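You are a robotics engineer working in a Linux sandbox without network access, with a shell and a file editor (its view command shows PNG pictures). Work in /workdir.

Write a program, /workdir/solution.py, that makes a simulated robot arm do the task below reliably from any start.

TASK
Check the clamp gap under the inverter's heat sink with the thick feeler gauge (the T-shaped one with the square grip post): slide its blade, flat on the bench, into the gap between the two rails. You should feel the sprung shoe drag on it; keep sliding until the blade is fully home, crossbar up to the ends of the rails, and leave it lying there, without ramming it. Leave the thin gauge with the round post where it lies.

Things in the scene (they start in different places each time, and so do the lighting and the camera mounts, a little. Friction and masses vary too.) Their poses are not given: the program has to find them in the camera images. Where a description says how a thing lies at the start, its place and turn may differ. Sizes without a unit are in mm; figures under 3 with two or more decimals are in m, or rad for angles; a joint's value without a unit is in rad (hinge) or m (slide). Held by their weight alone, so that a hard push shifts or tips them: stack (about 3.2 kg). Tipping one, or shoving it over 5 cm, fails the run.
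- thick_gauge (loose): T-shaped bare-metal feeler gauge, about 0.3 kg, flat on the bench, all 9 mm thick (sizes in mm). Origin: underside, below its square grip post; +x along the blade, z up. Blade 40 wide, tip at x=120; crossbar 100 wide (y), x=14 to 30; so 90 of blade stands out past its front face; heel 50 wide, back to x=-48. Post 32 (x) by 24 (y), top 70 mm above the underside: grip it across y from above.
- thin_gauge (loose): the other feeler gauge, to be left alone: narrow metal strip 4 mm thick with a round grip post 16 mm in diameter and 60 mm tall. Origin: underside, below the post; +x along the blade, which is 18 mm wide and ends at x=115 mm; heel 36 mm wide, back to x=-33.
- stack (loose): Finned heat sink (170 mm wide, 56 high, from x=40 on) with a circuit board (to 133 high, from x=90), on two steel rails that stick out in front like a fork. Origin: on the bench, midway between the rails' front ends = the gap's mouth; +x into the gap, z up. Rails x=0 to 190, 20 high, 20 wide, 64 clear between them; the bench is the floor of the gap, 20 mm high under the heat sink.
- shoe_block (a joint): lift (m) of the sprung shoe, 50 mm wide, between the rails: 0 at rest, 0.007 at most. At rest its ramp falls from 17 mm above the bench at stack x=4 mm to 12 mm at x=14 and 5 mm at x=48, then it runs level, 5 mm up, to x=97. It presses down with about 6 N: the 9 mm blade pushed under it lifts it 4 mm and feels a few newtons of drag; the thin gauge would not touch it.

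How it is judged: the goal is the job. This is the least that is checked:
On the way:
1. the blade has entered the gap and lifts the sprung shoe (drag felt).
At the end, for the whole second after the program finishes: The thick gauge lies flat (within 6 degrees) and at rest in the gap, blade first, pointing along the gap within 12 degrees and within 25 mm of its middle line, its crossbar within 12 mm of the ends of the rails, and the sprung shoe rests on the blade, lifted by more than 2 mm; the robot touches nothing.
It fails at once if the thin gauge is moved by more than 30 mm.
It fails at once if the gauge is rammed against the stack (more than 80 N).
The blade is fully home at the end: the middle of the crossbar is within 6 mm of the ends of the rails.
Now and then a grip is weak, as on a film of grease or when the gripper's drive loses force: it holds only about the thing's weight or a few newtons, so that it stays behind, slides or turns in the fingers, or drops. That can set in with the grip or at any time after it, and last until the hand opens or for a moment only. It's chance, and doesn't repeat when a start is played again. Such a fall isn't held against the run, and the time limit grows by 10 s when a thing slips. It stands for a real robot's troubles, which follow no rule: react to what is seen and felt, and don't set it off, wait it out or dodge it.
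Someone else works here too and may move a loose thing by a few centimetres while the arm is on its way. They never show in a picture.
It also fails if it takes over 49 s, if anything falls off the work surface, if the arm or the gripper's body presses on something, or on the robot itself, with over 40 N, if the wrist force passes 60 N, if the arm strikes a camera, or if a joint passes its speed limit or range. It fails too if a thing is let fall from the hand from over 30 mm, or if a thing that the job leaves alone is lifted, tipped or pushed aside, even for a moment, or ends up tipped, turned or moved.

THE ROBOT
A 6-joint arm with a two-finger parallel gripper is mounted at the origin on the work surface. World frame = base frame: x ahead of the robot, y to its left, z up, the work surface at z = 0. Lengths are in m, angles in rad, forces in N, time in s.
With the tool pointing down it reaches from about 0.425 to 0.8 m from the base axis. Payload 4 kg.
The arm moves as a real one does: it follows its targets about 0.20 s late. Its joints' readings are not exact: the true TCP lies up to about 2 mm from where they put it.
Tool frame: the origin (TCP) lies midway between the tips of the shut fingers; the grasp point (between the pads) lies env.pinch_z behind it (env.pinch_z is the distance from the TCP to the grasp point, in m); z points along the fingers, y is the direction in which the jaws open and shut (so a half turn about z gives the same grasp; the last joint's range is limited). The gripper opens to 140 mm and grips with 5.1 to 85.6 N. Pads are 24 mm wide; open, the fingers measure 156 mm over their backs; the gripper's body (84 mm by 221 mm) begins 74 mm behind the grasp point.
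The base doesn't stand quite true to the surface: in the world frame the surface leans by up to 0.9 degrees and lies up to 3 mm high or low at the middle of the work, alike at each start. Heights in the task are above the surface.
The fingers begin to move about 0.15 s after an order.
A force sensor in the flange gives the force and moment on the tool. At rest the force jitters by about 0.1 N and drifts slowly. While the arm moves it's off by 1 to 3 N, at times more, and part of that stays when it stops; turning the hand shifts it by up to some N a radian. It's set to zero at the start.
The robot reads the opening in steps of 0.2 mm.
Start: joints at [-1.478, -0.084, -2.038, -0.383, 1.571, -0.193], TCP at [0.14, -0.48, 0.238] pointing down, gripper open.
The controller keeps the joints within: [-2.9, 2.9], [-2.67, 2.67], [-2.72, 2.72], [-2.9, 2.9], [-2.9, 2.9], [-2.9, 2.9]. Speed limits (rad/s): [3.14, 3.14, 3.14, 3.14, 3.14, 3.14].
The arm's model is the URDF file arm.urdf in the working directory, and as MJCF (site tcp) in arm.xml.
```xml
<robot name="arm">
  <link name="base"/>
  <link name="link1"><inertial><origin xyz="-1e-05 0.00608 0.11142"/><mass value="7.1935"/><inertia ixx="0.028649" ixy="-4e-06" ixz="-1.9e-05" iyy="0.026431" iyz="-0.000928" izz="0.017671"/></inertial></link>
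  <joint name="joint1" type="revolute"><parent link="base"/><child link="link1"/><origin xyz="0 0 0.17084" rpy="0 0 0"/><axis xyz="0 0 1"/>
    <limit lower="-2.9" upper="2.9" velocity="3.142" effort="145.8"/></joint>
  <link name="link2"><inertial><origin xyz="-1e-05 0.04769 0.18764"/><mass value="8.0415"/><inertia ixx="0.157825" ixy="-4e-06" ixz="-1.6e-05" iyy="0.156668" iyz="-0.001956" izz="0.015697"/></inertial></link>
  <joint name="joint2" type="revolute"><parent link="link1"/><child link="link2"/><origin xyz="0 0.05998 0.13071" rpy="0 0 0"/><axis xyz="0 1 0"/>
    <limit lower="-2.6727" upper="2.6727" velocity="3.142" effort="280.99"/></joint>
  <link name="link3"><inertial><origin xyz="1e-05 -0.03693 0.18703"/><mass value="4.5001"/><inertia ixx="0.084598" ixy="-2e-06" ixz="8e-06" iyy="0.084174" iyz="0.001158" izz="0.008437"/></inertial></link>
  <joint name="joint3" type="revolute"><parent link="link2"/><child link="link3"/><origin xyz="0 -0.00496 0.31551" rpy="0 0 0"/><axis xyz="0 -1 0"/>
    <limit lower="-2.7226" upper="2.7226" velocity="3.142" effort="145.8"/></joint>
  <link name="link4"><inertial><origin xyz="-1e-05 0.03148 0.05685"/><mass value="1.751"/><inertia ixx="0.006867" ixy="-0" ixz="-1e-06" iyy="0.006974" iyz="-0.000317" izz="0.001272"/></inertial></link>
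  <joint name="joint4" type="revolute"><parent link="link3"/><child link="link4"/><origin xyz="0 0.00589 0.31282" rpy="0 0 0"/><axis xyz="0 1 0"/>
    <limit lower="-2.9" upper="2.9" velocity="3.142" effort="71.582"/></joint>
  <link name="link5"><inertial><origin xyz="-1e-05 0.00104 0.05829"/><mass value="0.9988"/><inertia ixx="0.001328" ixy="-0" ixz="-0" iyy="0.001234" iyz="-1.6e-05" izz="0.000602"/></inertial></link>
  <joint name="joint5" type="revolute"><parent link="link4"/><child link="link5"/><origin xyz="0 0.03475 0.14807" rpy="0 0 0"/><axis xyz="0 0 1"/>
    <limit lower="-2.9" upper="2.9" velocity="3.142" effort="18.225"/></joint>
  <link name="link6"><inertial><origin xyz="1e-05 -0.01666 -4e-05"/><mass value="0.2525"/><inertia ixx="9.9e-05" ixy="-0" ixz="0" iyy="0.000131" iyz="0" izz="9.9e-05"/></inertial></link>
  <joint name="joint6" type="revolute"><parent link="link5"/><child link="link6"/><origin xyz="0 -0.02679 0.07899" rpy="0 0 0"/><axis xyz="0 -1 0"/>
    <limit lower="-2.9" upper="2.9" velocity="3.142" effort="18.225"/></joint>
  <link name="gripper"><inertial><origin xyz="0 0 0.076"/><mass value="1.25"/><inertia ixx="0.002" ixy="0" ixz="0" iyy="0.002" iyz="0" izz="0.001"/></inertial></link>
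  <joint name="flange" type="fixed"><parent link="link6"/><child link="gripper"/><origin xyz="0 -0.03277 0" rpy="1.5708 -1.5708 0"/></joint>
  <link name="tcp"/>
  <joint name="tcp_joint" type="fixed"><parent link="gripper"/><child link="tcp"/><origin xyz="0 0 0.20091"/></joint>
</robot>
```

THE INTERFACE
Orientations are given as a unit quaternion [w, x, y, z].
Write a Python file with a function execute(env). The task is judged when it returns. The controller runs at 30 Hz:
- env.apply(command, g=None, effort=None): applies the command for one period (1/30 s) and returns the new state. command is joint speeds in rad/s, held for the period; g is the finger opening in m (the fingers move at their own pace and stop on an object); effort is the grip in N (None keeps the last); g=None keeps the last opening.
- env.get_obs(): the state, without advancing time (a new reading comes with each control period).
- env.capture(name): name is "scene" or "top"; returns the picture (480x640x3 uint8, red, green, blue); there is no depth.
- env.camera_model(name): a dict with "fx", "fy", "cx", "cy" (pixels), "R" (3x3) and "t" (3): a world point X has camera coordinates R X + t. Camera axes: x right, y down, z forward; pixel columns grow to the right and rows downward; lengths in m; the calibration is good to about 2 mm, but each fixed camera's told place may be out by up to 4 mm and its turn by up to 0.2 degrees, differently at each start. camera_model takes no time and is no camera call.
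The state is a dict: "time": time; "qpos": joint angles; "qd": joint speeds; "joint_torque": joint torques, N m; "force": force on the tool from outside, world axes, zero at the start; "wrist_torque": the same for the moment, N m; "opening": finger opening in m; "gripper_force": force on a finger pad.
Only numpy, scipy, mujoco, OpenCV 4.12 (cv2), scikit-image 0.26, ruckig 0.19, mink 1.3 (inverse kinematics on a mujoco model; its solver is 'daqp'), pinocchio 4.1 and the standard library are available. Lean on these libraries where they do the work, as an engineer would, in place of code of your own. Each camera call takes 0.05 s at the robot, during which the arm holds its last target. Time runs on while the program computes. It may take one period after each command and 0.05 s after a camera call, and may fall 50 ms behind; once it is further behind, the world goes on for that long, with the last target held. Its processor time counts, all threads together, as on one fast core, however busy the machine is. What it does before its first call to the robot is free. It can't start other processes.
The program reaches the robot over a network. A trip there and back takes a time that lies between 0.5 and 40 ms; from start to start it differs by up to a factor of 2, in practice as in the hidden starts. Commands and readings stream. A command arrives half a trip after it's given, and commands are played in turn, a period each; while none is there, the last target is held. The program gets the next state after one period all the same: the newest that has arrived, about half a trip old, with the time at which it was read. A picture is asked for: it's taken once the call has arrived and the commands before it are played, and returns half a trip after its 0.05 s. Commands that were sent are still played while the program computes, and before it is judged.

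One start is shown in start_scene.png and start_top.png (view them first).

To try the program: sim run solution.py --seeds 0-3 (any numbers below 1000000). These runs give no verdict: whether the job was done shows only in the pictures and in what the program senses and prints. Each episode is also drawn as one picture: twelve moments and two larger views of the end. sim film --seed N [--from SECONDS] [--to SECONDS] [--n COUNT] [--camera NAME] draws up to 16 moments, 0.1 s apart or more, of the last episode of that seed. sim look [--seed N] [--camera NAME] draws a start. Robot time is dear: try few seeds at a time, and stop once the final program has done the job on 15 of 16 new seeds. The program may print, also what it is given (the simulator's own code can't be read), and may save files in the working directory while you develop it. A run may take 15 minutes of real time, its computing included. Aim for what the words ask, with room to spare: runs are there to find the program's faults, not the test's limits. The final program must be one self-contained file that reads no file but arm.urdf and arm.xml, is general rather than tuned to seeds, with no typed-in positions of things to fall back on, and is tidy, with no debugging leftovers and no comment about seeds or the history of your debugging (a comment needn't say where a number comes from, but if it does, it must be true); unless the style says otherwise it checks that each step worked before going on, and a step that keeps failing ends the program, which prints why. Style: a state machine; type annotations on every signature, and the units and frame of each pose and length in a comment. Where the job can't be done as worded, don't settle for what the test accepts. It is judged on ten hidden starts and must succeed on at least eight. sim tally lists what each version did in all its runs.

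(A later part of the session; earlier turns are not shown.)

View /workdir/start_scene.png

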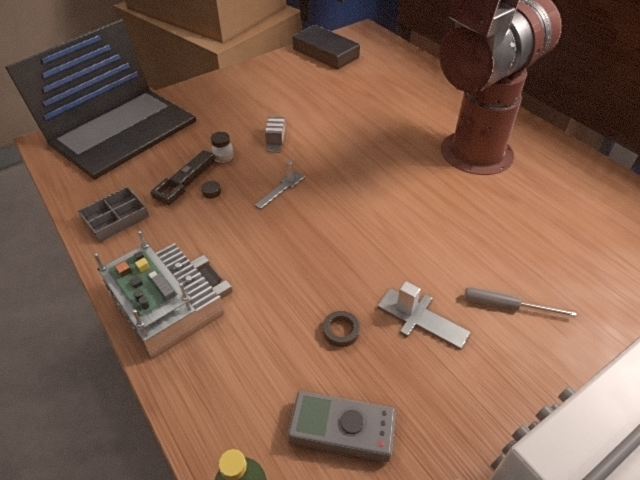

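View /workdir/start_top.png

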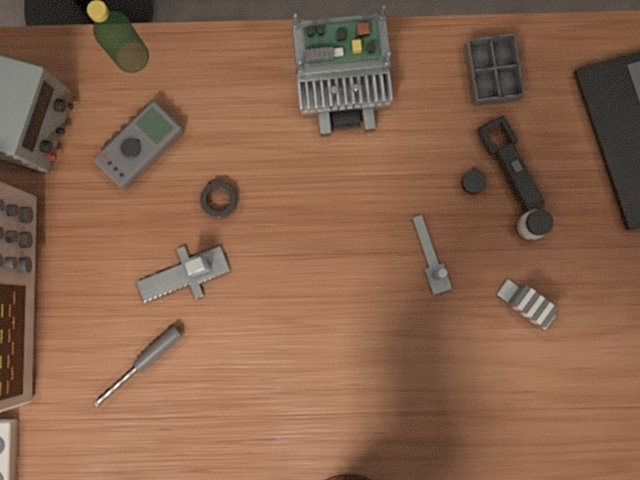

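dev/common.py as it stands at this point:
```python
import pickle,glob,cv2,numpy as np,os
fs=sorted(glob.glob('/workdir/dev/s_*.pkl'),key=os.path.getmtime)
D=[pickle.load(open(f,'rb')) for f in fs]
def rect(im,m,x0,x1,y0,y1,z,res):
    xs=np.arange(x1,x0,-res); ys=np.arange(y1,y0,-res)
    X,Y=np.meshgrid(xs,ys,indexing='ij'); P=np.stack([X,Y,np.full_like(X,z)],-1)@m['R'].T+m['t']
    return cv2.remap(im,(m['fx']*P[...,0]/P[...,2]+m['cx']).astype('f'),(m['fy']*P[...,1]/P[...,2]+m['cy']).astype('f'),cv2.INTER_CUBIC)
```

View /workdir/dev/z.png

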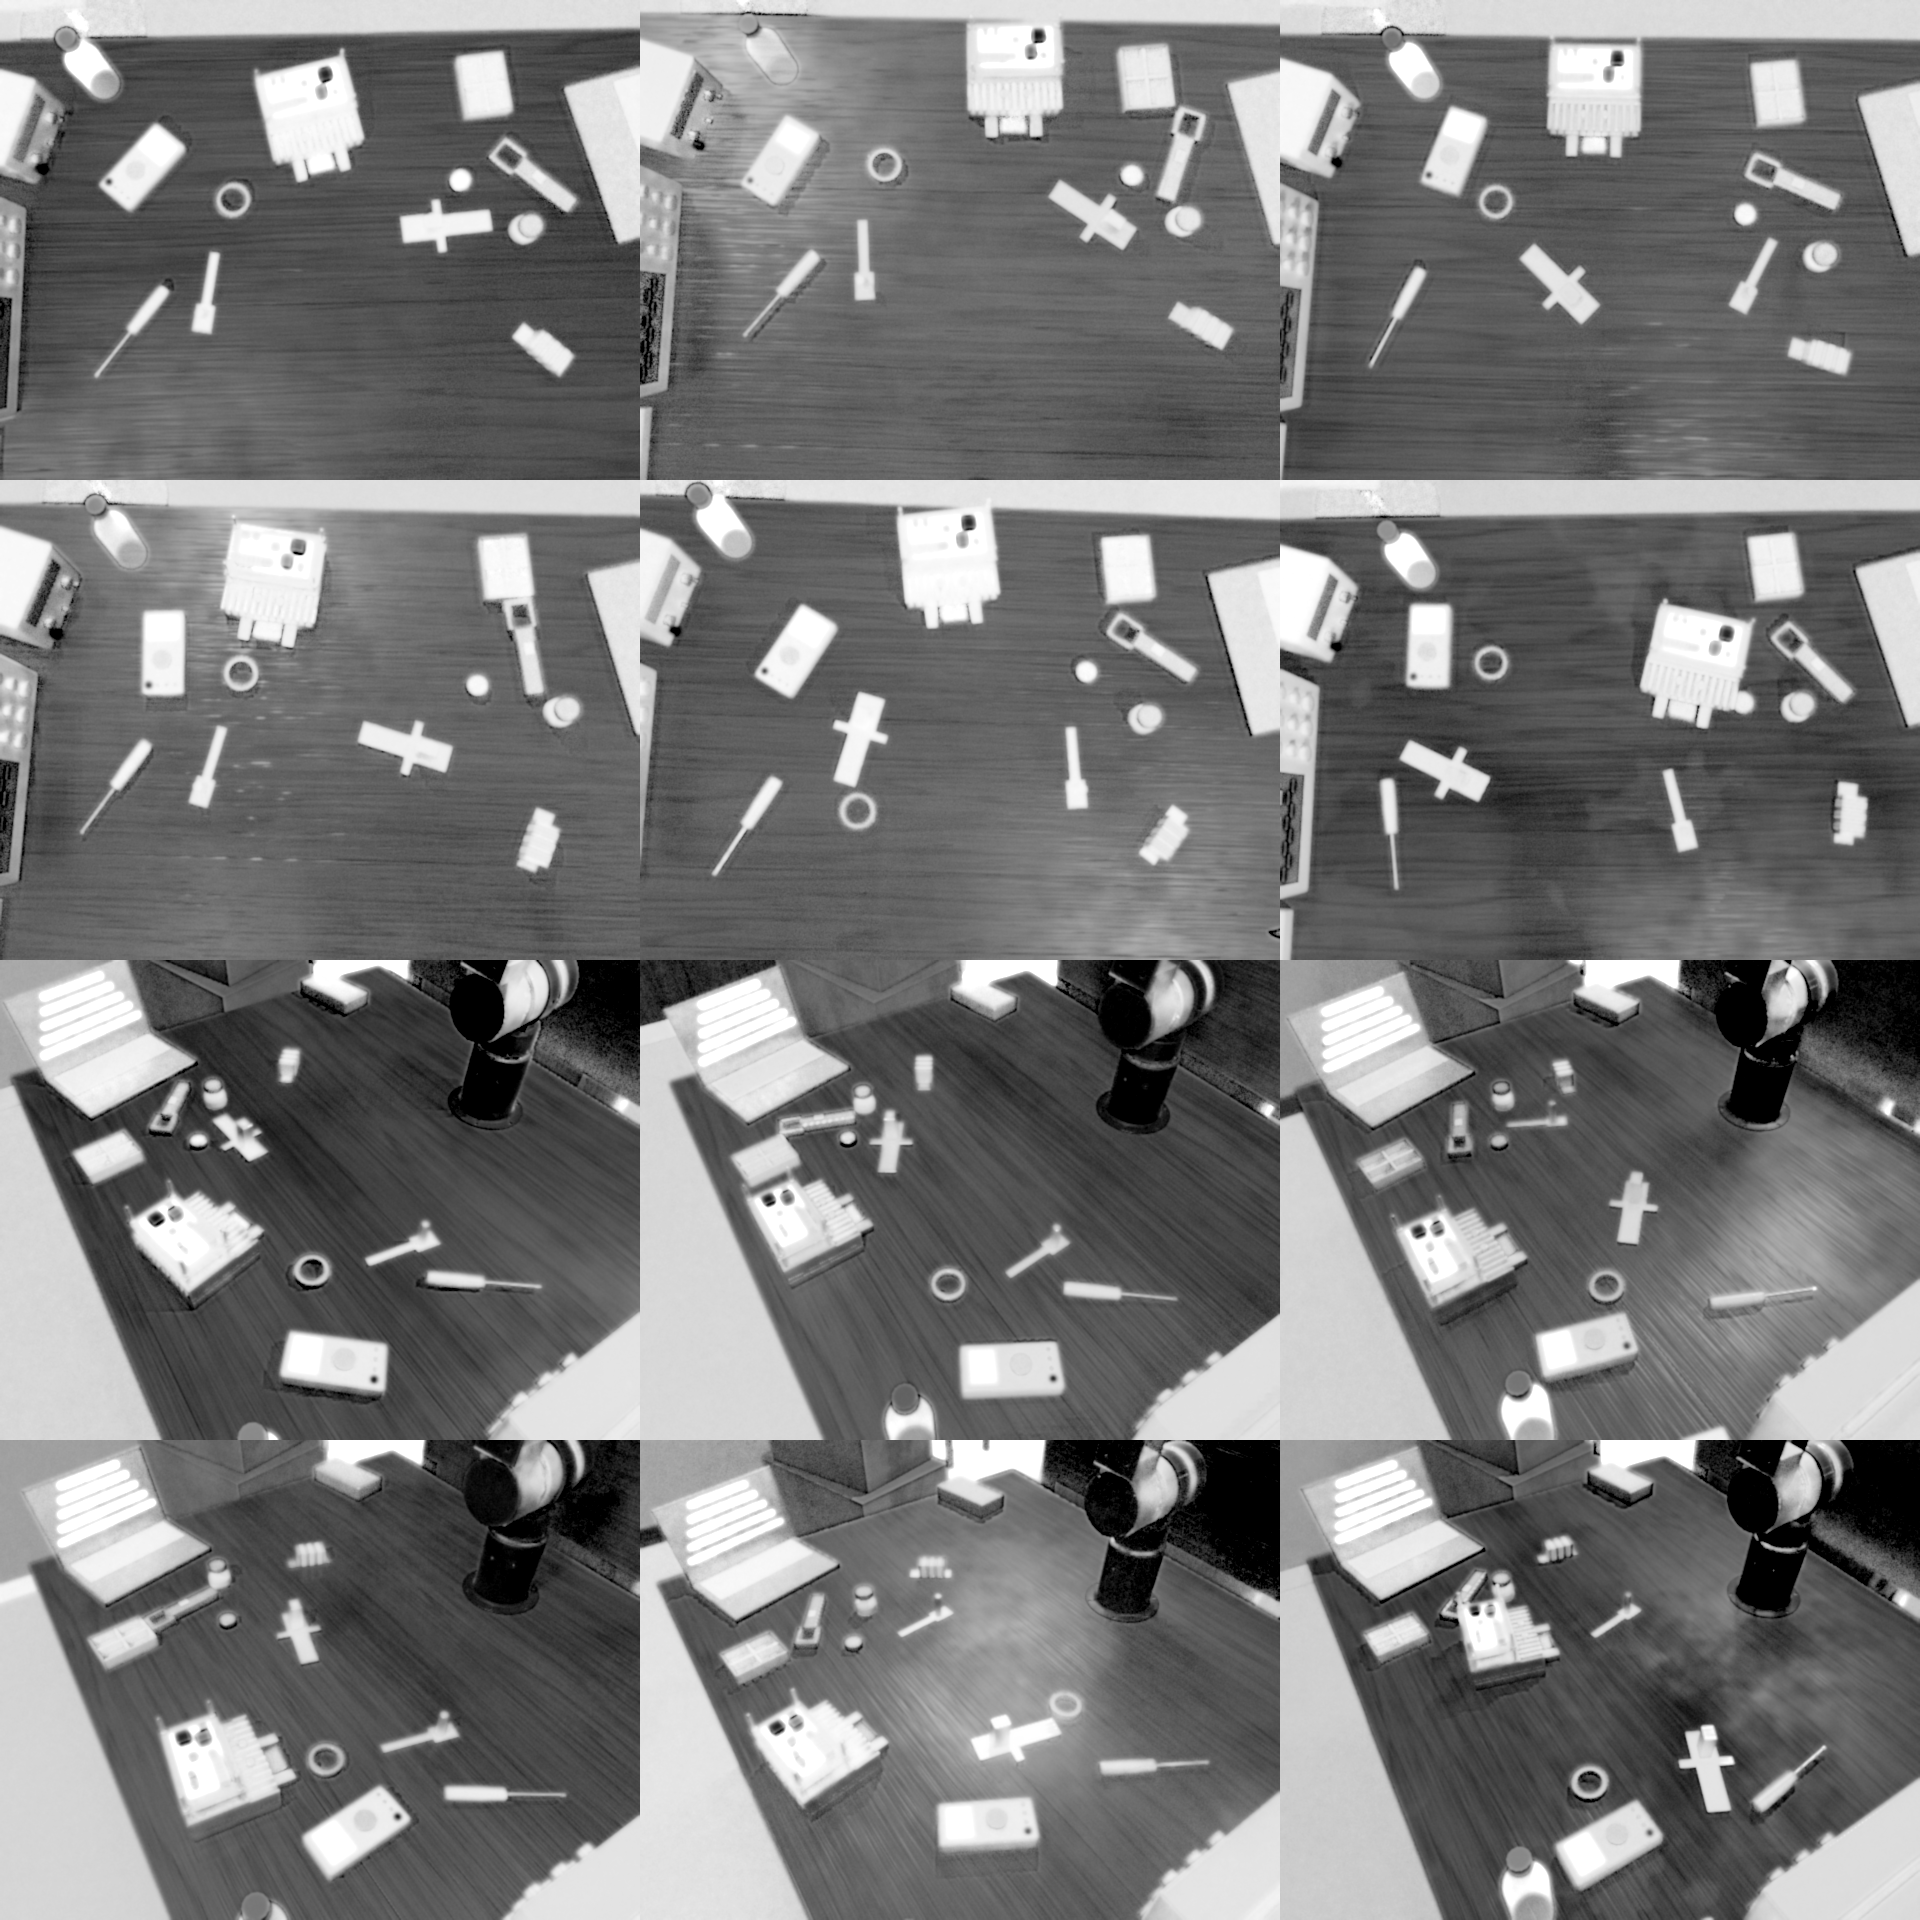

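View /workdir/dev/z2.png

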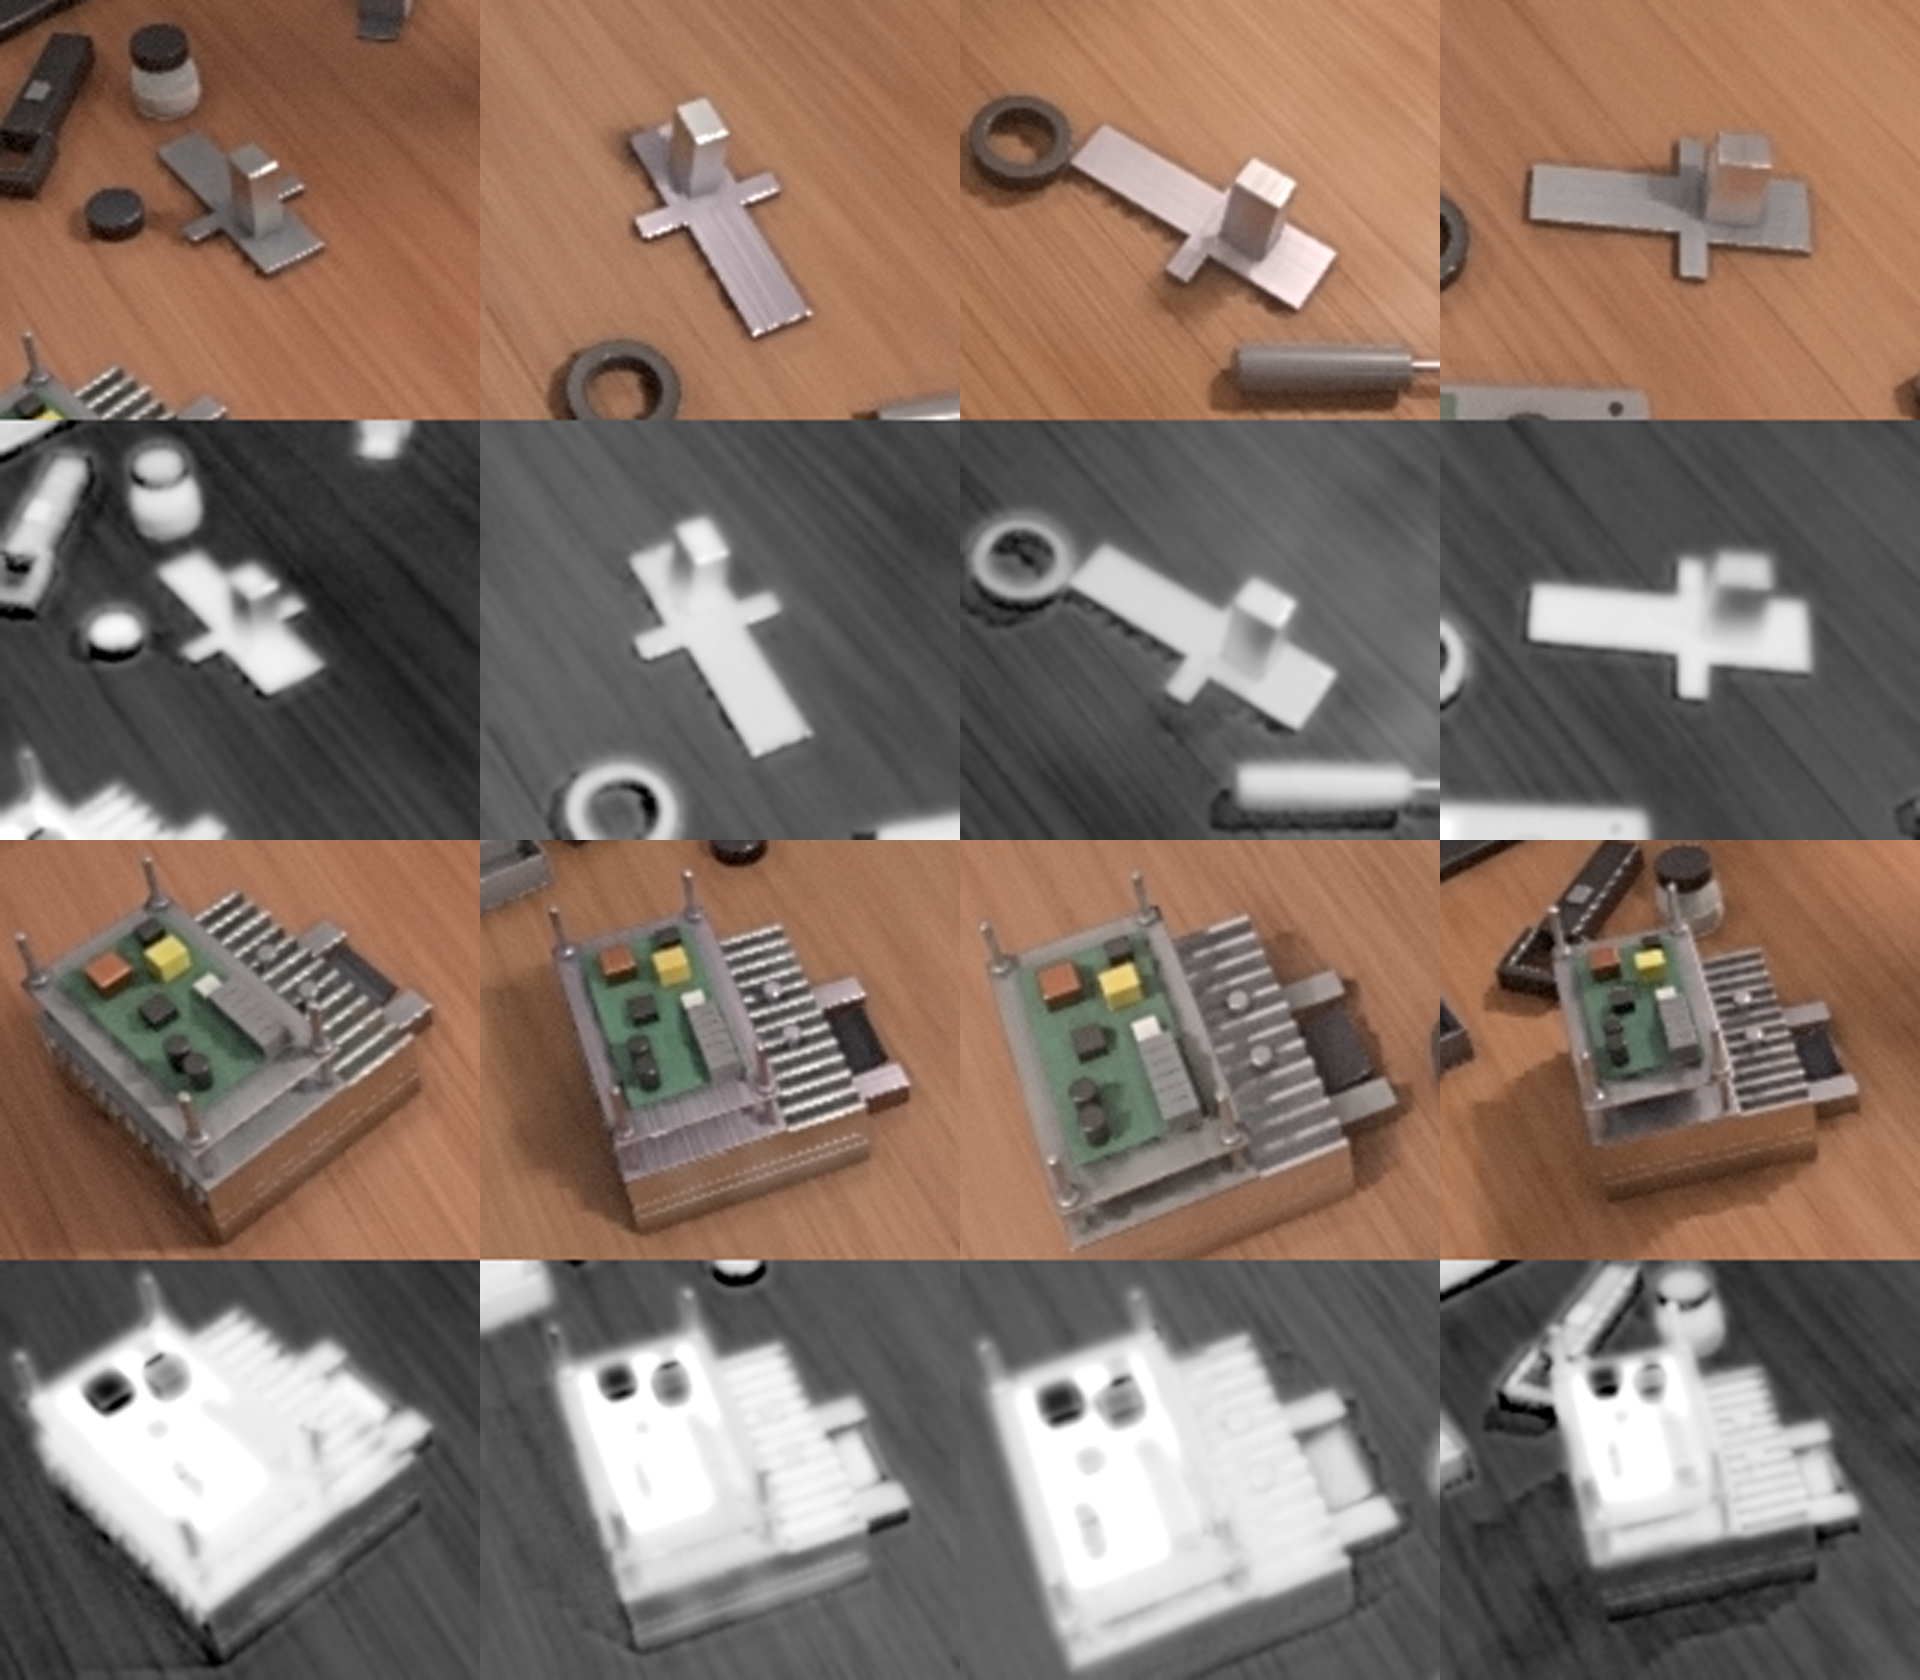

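```bash
cd /workdir; cat > dev/vis.py <<'E'
from __future__ import annotations

import math
from dataclasses import dataclass
from typing import Any, Sequence

import cv2
import numpy as np
from scipy.optimize import least_squares

Array = np.ndarray
cv2.setNumThreads(1)

# ---------------------------------------------------------------- plane geometry
# A "pose" is (x m, y m, yaw rad) on the bench, in the world frame unless said otherwise.


def wrap(angle: float) -> float:
    """The same angle in [-pi, pi), rad."""
    return (angle + math.pi) % (2 * math.pi) - math.pi


def turn(yaw: float) -> Array:
    """3x3 rotation about z by yaw, rad."""
    c, s = math.cos(yaw), math.sin(yaw)
    return np.array([[c, -s, 0.0], [s, c, 0.0], [0.0, 0.0, 1.0]])


def compose(frame: Array, local: Sequence[float]) -> Array:
    """World pose of a pose given in `frame`."""
    return frame + turn(frame[2]) @ np.asarray(local)


def relative(frame: Array, pose: Array) -> Array:
    """A world pose expressed in `frame`."""
    x, y, yaw = turn(-frame[2]) @ (pose - frame)
    return np.array([x, y, wrap(yaw)])


def place(pose: Array, points: Array) -> Array:
    """World positions (m) of points (..., 3) given in the frame of a thing at `pose`."""
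    return points @ turn(pose[2]).T + [pose[0], pose[1], 0.0]


def box(x0: float, x1: float, half_width: float, z0: float, z1: float) -> Array:
    """Corners (8, 3) of a box that is symmetric about y = 0, m."""
    return np.array([[x, y, z] for x in (x0, x1) for y in (-half_width, half_width) for z in (z0, z1)])


# ---------------------------------------------------------------- the things


@dataclass(frozen=True)
class Shape:
    """What the cameras can see of a thing; m, in the thing's own frame."""

    points: Array        # (n, 3) samples along the rims of its top faces
    normals: Array       # (n, 3) outward unit normals there, each along x or y
    solids: list[Array]  # boxes that hide what lies behind them


def make_shape(rims: Sequence[Sequence[float]], solids: list[Array]) -> Shape:
    """Sample rims (x0, y0, x1, y1, z) in mm, given anticlockwise for y >= 0, and their mirror images."""
    points, normals = [], []
    for x0, y0, x1, y1, z in rims:
        length = math.hypot(x1 - x0, y1 - y0)
        count = max(1, round(length / 7))
        for u in (np.arange(count) + 0.5) / count:
            for side in (1, -1):
                points.append([x0 + u * (x1 - x0), side * (y0 + u * (y1 - y0)), z])
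                normals.append([(y1 - y0) / length, side * (x0 - x1) / length, 0.0])
    return Shape(np.array(points) / 1000, np.array(normals), solids)


THICK = make_shape(
    [(120, 0, 120, 18, 9), (118, 20, 34, 20, 9), (30, 24, 30, 48, 9), (29, 50, 15, 50, 9),
     (14, 48, 14, 29, 9), (10, 25, -46, 25, 9), (-48, 23, -48, 0, 9)],
    [box(-0.048, 0.120, 0.025, 0.0, 0.009), box(0.014, 0.030, 0.050, 0.0, 0.009),
     box(-0.016, 0.016, 0.012, 0.0, 0.070)])
THIN = make_shape(
    [(115, 0, 115, 8, 4), (113, 9, 20, 9, 4), (8, 18, -31, 18, 4), (-33, 16, -33, 0, 4)],
    [box(-0.033, 0.015, 0.018, 0.0, 0.004), box(0.0, 0.115, 0.009, 0.0, 0.004),
     box(-0.008, 0.008, 0.008, 0.0, 0.060)])
STACK = make_shape(
    [(0, 50, 0, 34, 20), (30, 52, 2, 52, 20), (40, 83, 40, 60, 56), (88, 85, 42, 85, 56)],
    [box(0.0, 0.190, 0.052, 0.0, 0.020), box(0.040, 0.190, 0.085, 0.0, 0.056),
     box(0.090, 0.190, 0.085, 0.0, 0.110)])


# ---------------------------------------------------------------- vision


class View:
    """One picture, reduced to how wood-coloured each pixel is, and its camera."""

    def __init__(self, image: Array, model: dict[str, Any]) -> None:
        rgb = np.log(cv2.GaussianBlur(image.astype(np.float32), (0, 0), 0.7) + 6)
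        self.wood = np.maximum(rgb[..., 0] - 0.7 * rgb[..., 1] - 0.3 * rgb[..., 2], 0)
        lens = np.array([[model["fx"], 0, model["cx"]], [0, model["fy"], model["cy"]], [0, 0, 1]])
        self.projection = lens @ np.column_stack([model["R"], model["t"]])  # world m -> pixels

    def pixels(self, points: Array) -> Array:
        """Pixel (column, row) of world points (..., 3), m."""
        rays = points @ self.projection[:, :3].T + self.projection[:, 3]
        return (rays[..., :2] / rays[..., 2:]).astype(np.float32)

    def without(self, solids: Sequence[Array]) -> Array:
        """The wood map with NaN wherever one of the convex solids (world corners, m) is in view."""
        hidden = np.zeros(self.wood.shape, np.uint8)
        for corners in solids:
            cv2.fillConvexPoly(hidden, cv2.convexHull(self.pixels(corners).round().astype(np.int32)), 1)
        return np.where(hidden, np.float32("nan"), self.wood)


def contrast(inside: Array, outside: Array) -> Array:
    """0.5 for a clear step from metal to wood, 0 for none or unseen, negative for the reverse."""
    return np.nan_to_num(np.clip((outside - inside) / (np.maximum(inside, outside) + 0.05), -0.5, 0.5))


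def search(view: View, wood: Array, shape: Shape, guess: Array, reach: float, sweep: float) -> Array:
    """Best pose on a grid within `reach` (m) and `sweep` (rad) of the guess."""
    cell, step = 0.004, math.radians(4)  # m, rad
    span = round(reach / cell)
    cells = np.round(shape.points[:, :2] / cell).astype(int)
    half = span + np.abs(cells).max() + 1
    best, best_score = guess, -math.inf
    for yaw in guess[2] + step * np.arange(-int(sweep / step), int(sweep / step) + 1):
        frame = np.array([guess[0], guess[1], yaw])
        score = np.zeros((2 * span + 1, 2 * span + 1), np.float32)
        for z in np.unique(shape.points[:, 2]):
            # The plane at height z, resampled with columns along the thing's x and rows along its y.
            corner = place(frame, np.array([-half * cell, -half * cell, z]))
            to_world = np.vstack([np.column_stack([turn(yaw)[:, :2] * cell, corner]), [0, 0, 1]])
            plane = cv2.warpPerspective(wood, view.projection @ to_world, (2 * half + 1,) * 2,
                                        flags=cv2.INTER_LINEAR | cv2.WARP_INVERSE_MAP, borderValue=math.nan)
            steps = contrast(plane[1:-1, :-2], plane[1:-1, 2:]), contrast(plane[:-2, 1:-1], plane[2:, 1:-1])
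            level = shape.points[:, 2] == z
            for (col, row), normal in zip(cells[level] + half - span - 1, shape.normals[level]):
                patch = steps[0 if normal[0] else 1][row:row + 2 * span + 1, col:col + 2 * span + 1]
                (np.add if normal.sum() > 0 else np.subtract)(score, patch, out=score)
        row, col = np.unravel_index(score.argmax(), score.shape)
        if score[row, col] > best_score:
            best, best_score = compose(frame, ((col - span) * cell, (row - span) * cell, 0)), score[row, col]
    return best


@dataclass(frozen=True)
class Fit:
    pose: Array     # world frame, as this camera has it
    support: float  # share of the whole rim that was found where the pose puts it
    match: float    # the same as a share of the rim that is in view
    spread: float   # m; standard error along the worst-fixed direction, for 1 mm of noise on the rim


def refine(view: View, wood: Array, shape: Shape, pose: Array) -> Fit:
    """Fit the shape's rim to the nearest metal-to-wood steps in the picture."""
    pitch = 0.0005  # m between samples across the rim
    for reach in (14, 10, 8):  # samples to either side
        points, normals = place(pose, shape.points), shape.normals @ turn(pose[2]).T
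        offsets = pitch * np.arange(-reach - 4, reach + 5)
        pixels = view.pixels(points[:, None] + offsets[:, None] * normals[:, None])
        profile = cv2.remap(wood, pixels, None, cv2.INTER_LINEAR, borderValue=math.nan)
        seen = np.isfinite(profile).all(axis=1)
        profile = np.nan_to_num(profile)
        slope = profile[:, 8:] - profile[:, :-8]
        weight = np.maximum(slope - 0.6 * slope.max(axis=1, keepdims=True), 0) + 1e-9
        gap = weight @ offsets[4:-4] / weight.sum(axis=1)  # m from the rim out to the step
        found = seen & (contrast(profile[:, :4].mean(axis=1), profile[:, -4:].mean(axis=1)) > 0.2)
        arms = points - [pose[0], pose[1], 0]
        jacobian = np.column_stack([normals[:, :2], np.cross(arms, normals)[:, 2] / 0.1])  # yaw as m at 0.1 m
        if found.sum() < 6:
            return Fit(pose, 0.0, 0.0, math.inf)
        shift = least_squares(lambda d: (jacobian[found] @ d - 1000 * gap[found]), np.zeros(3),
                              jac=lambda d: jacobian[found], loss="cauchy", max_nfev=12).x / 1000
        pose = pose + shift * [1, 1, 10]
    good = found & (np.abs(gap - jacobian @ shift) < 0.002)
    stiffness = np.linalg.eigvalsh(jacobian[good].T @ jacobian[good])[0]
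    return Fit(pose, good.mean(), good.sum() / seen.sum(), 0.001 / math.sqrt(max(stiffness, 1e-9)))
E
cat > dev/t1.py <<'E'
from common import *; from vis import *; import time
np.set_printoptions(precision=1,suppress=True)
ims=[]
for k,d in enumerate(D):
    V={n:View(d[n][0],d[n+'_m']) for n in ('top','scene')}
    s=''; out={n:cv2.resize(d[n][0][:,:,::-1],None,fx=3,fy=3,interpolation=cv2.INTER_CUBIC) for n in V}
    for nm,sh,g,r,sw in (('stack',STACK,[.65,0,0],.25,1.0),('thick',THICK,[.5,0,0],.45,np.pi),('thin',THIN,[.5,0,0],.45,np.pi)):
        t=time.process_time(); p=search(V['top'],V['top'].wood,sh,np.array(g,float),r,sw); t1=time.process_time()
        f=refine(V['top'],V['top'].wood,sh,p); t2=time.process_time()
        p=search(V['scene'],V['scene'].wood,sh,f.pose,.02,.1); f2=refine(V['scene'],V['scene'].wood,sh,p)
        u=[1000,1000,57.3]
        print(k,nm,f.pose*u,'d',(f2.pose-f.pose)*u,'%.2f %.2f sp %.2f %.2f'%(f.support,f2.support,f.spread*1e3,f2.spread*1e3),'t %.2f %.3f'%(t1-t,t2-t1))
        for n,ff in (('top',f),('scene',f2)):
            for q in V[n].pixels(place(ff.pose,sh.points)): cv2.circle(out[n],tuple(np.round(q*3+1).astype(int)),1,(0,0,255),-1)
            if nm=='stack':
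                c=(V[n].pixels(place(ff.pose,np.array([.08,0,.05])))*3).astype(int); ims.append((out[n],c))
o=[np.pad(i,((240,240),(240,240),(0,0)))[c[1]:c[1]+480,c[0]:c[0]+480] for i,c in ims[:12]]
cv2.imwrite('dev/z.png',np.vstack([np.hstack(o[i:i+4]) for i in range(0,12,4)]))
E
python dev/t1.py
```

View /workdir/dev/z.png

```text
0 stack [653.2  15.4  12.5] d [ 7.5 -1.7  1. ] 0.84 0.84 sp 0.67 0.58 t 0.03 0.005
0 thick [ 556.6 -175.1  -84.9] d [ 4.3 -0.7 -0.2] 1.00 0.82 sp 0.31 0.32 t 0.15 0.003
0 thin [402.6 241.1  -9.5] d [ 5.7 -4.1 -0. ] 1.00 0.98 sp 0.41 0.43 t 0.12 0.003
1 stack [635.4 -55.9 -15.3] d [-4.9 -2.8  1.5] 0.59 0.59 sp 0.73 0.77 t 0.03 0.004
1 thick [ 470.  -233.3   40.1] d [-9.6 -5.7  1.1] 0.81 0.85 sp 0.40 0.36 t 0.15 0.004
1 thin [441.5 204.5 -29. ] d [-8.8 -4.6 -0. ] 0.95 1.00 sp 0.50 0.41 t 0.12 0.003
2 stack [ 646.3 -102.6  -11.4] d [-4.4  4.9 -0.8] 0.59 0.56 sp 0.59 0.77 t 0.03 0.004
2 thick [ 479.6 -213.2 -135.7] d [-4.7  7.5  0.2] 1.00 0.85 sp 0.31 0.32 t 0.15 0.003
2 thin [445.7 218.1   1.4] d [-5.3  2.9  0.6] 0.82 0.93 sp 0.47 0.47 t 0.12 0.003
3 stack [711.3 -54.9   2.9] d [ 3.1  0.8 -0.6] 0.53 0.56 sp 0.67 0.77 t 0.03 0.004
3 thick [ 553.5 -233.1   56.9] d [0.4 3.  0.3] 0.79 0.90 sp 0.34 0.32 t 0.15 0.003
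3 thin [436.  216.6   3.9] d [0.3 1.1 0.8] 1.00 0.98 sp 0.41 0.43 t 0.12 0.002
4 stack [617.5   1.1  -7.8] d [ 6.  -4.   1.8] 0.66 0.56 sp 0.54 0.77 t 0.03 0.004
4 thick [491.9 140.8  83.4] d [ 0.9 -0.7  0.1] 1.00 0.82 sp 0.31 0.37 t 0.15 0.003
4 thin [ 422.4 -203.4   -8.6] d [ 0.6 -3.8  0.7] 0.98 0.91 sp 0.42 0.43 t 0.12 0.003
5 stack [697.1  46.6  -0.9] d [3.  3.3 0.6] 1.00 0.72 sp 0.49 0.58 t 0.03 0.004
5 thick [434.8  82.3  46.1] d [0.2 0.4 0.4] 1.00 0.90 sp 0.31 0.32 t 0.14 0.003
5 thin [ 442.9 -237.6  -27.9] d [ 0.1 -3.9  0.6] 1.00 0.95 sp 0.41 0.43 t 0.12 0.002
6 stack [656.5 -15.2  -3.8] d [ 8.3 -0.6 -0. ] 0.72 0.56 sp 0.53 0.77 t 0.03 0.004
6 thick [434.6 289.7 -69.9] d [ 4.9  1.9 -0.1] 0.97 0.69 sp 0.32 0.37 t 0.15 0.004
6 thin [ 485.7 -193.    13.4] d [ 3.3  0.9 -0.1] 0.98 0.98 sp 0.45 0.43 t 0.12 0.003
7 stack [671.5 142.4  -7.9] d [2.  4.3 0.2] 0.50 0.84 sp 0.81 0.51 t 0.03 0.003
7 thick [ 480.9 -152.3   74.1] d [-3.1  1.5 -0.5] 1.00 0.94 sp 0.31 0.31 t 0.14 0.004
7 thin [403.4 246.5 -14.6] d [-1.2  1.5  0.2] 0.93 0.91 sp 0.50 0.48 t 0.12 0.003
8 stack [691.6  30.4   7.7] d [-6.2  4.8  0.8] 0.84 0.72 sp 0.57 0.58 t 0.03 0.003
8 thick [479.9 283.6 -36.7] d [-5.9  1.5 -0. ] 0.88 0.93 sp 0.33 0.33 t 0.15 0.003
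8 thin [ 434.9 -219.3   -3.2] d [-7.2  1.5 -0.8] 0.82 0.82 sp 0.53 0.47 t 0.13 0.003
9 stack [705.   20.9   6.7] d [7.5 2.1 2.3] 0.62 0.62 sp 0.54 0.62 t 0.03 0.004
9 thick [529.5 184.2 164.7] d [2.4 1.2 0.3] 0.85 0.50 sp 0.34 0.46 t 0.15 0.004
9 thin [ 411.  -210.2    5.3] d [-0.6 -0.9  0.4] 0.84 0.55 sp 0.50 0.55 t 0.12 0.004
10 stack [683.5 -56.3 -11.2] d [5.5 3.5 1.6] 0.62 0.69 sp 0.72 0.70 t 0.03 0.004
10 thick [ 552.  -176.2 -112.5] d [1.5 2.9 0.2] 1.00 1.00 sp 0.31 0.31 t 0.15 0.004
10 thin [431.3 198.2 -19.3] d [ 2.3  2.6 -0.1] 1.00 1.00 sp 0.41 0.41 t 0.12 0.003
11 stack [ 524.9 -112.1  -11.3] d [ 5.1  0.3 -1.8] 0.59 0.56 sp 0.71 0.77 t 0.03 0.004
11 thick [428.4 292.2  64. ] d [ 2.7 -1.8  0.3] 0.85 0.63 sp 0.32 0.41 t 0.15 0.004
11 thin [ 327.2 -117.2   13.4] d [-0.5 -2.3 -0.9] 0.84 0.64 sp 0.50 0.51 t 0.12 0.003
```

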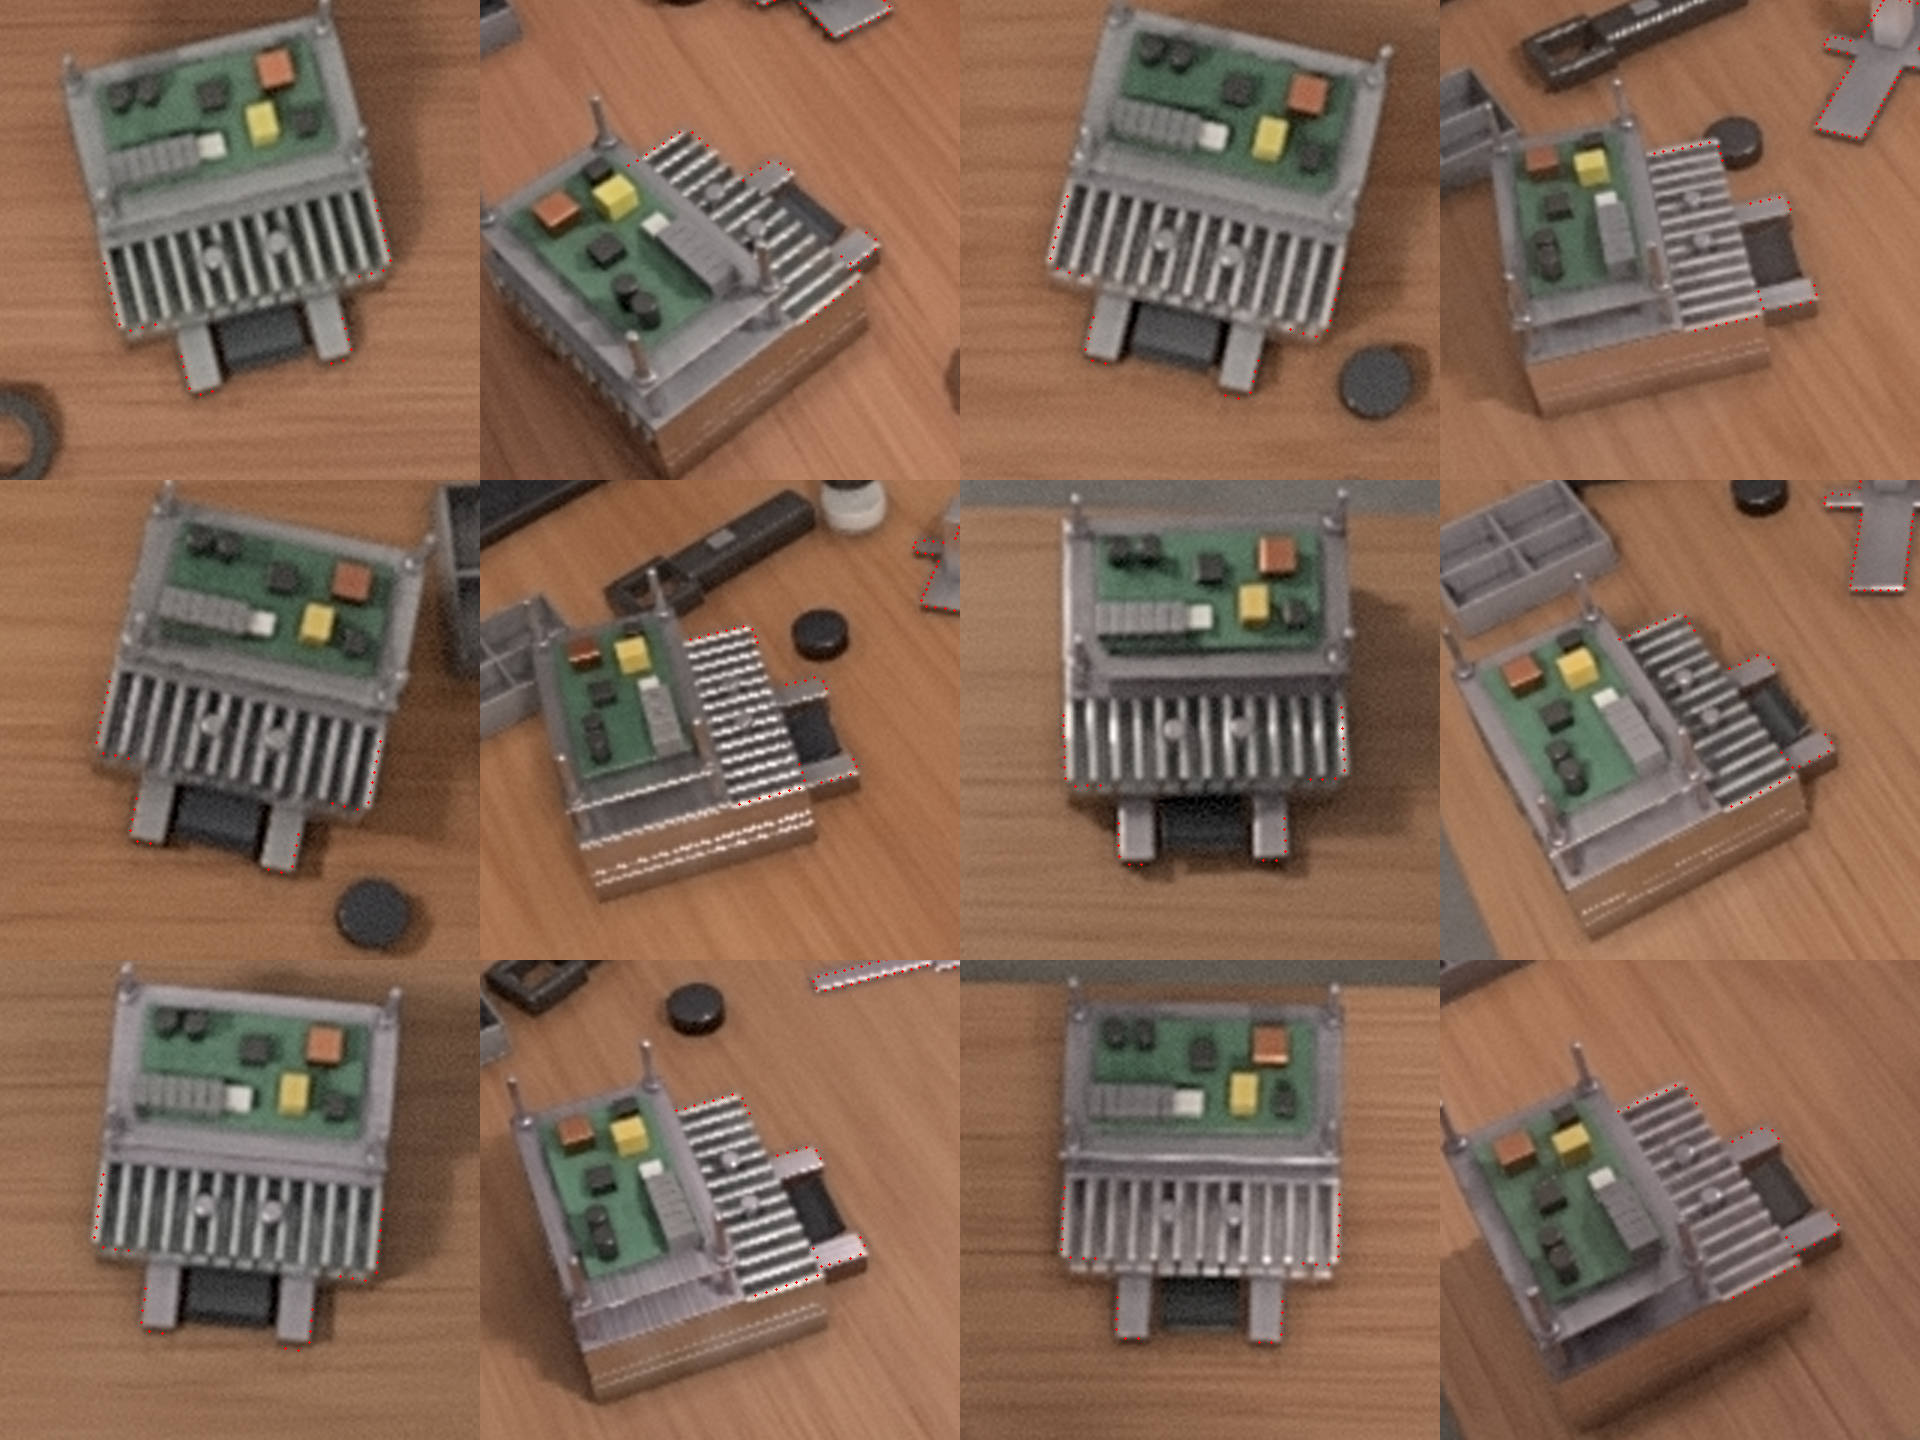

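```bash
cd /workdir; cat > dev/t2.py <<'E'
from common import *; from vis import *
ST=make_shape([(0, 50, 0, 34, 20), (30, 52, 2, 52, 20), (88, 85, 42, 85, 56)],[])
acc={}
res=.0005
for k,d in enumerate(D):
    V={n:View(d[n][0],d[n+'_m']) for n in ('top','scene')}
    p=search(V['top'],V['top'].wood,STACK,np.array([.65,0,0]),.25,1.)
    for n in V:
        p=search(V[n],V[n].wood,STACK,p,.02,.1); p=refine(V[n],V[n].wood,ST,p).pose
        for z in (.056,.075,.085,.095):
            X,Y=np.meshgrid(np.arange(.21,-.03,-res),np.arange(.12,-.12,-res),indexing='ij')
            px=V[n].pixels(place(p,np.stack([X,Y,X*0+z],-1)))
            acc.setdefault((n,z),[]).append(cv2.remap(d[n][0],px,None,cv2.INTER_CUBIC))
o=[]
for k,v in acc.items():
    im=np.mean(v,0).astype('uint8')[:,:,::-1].copy()
    for x in (.04,.09,.19): r=round((.21-x)/res); im[r,::4]=(0,0,255)
    for y in (-.085,.085): r=round((.12-y)/res); im[::4,r]=(0,0,255)
    o.append(im)
cv2.imwrite('dev/z.png',np.vstack([np.hstack(o[:4]),np.hstack(o[4:])]))
E
python dev/t2.py
```

View /workdir/dev/z.png

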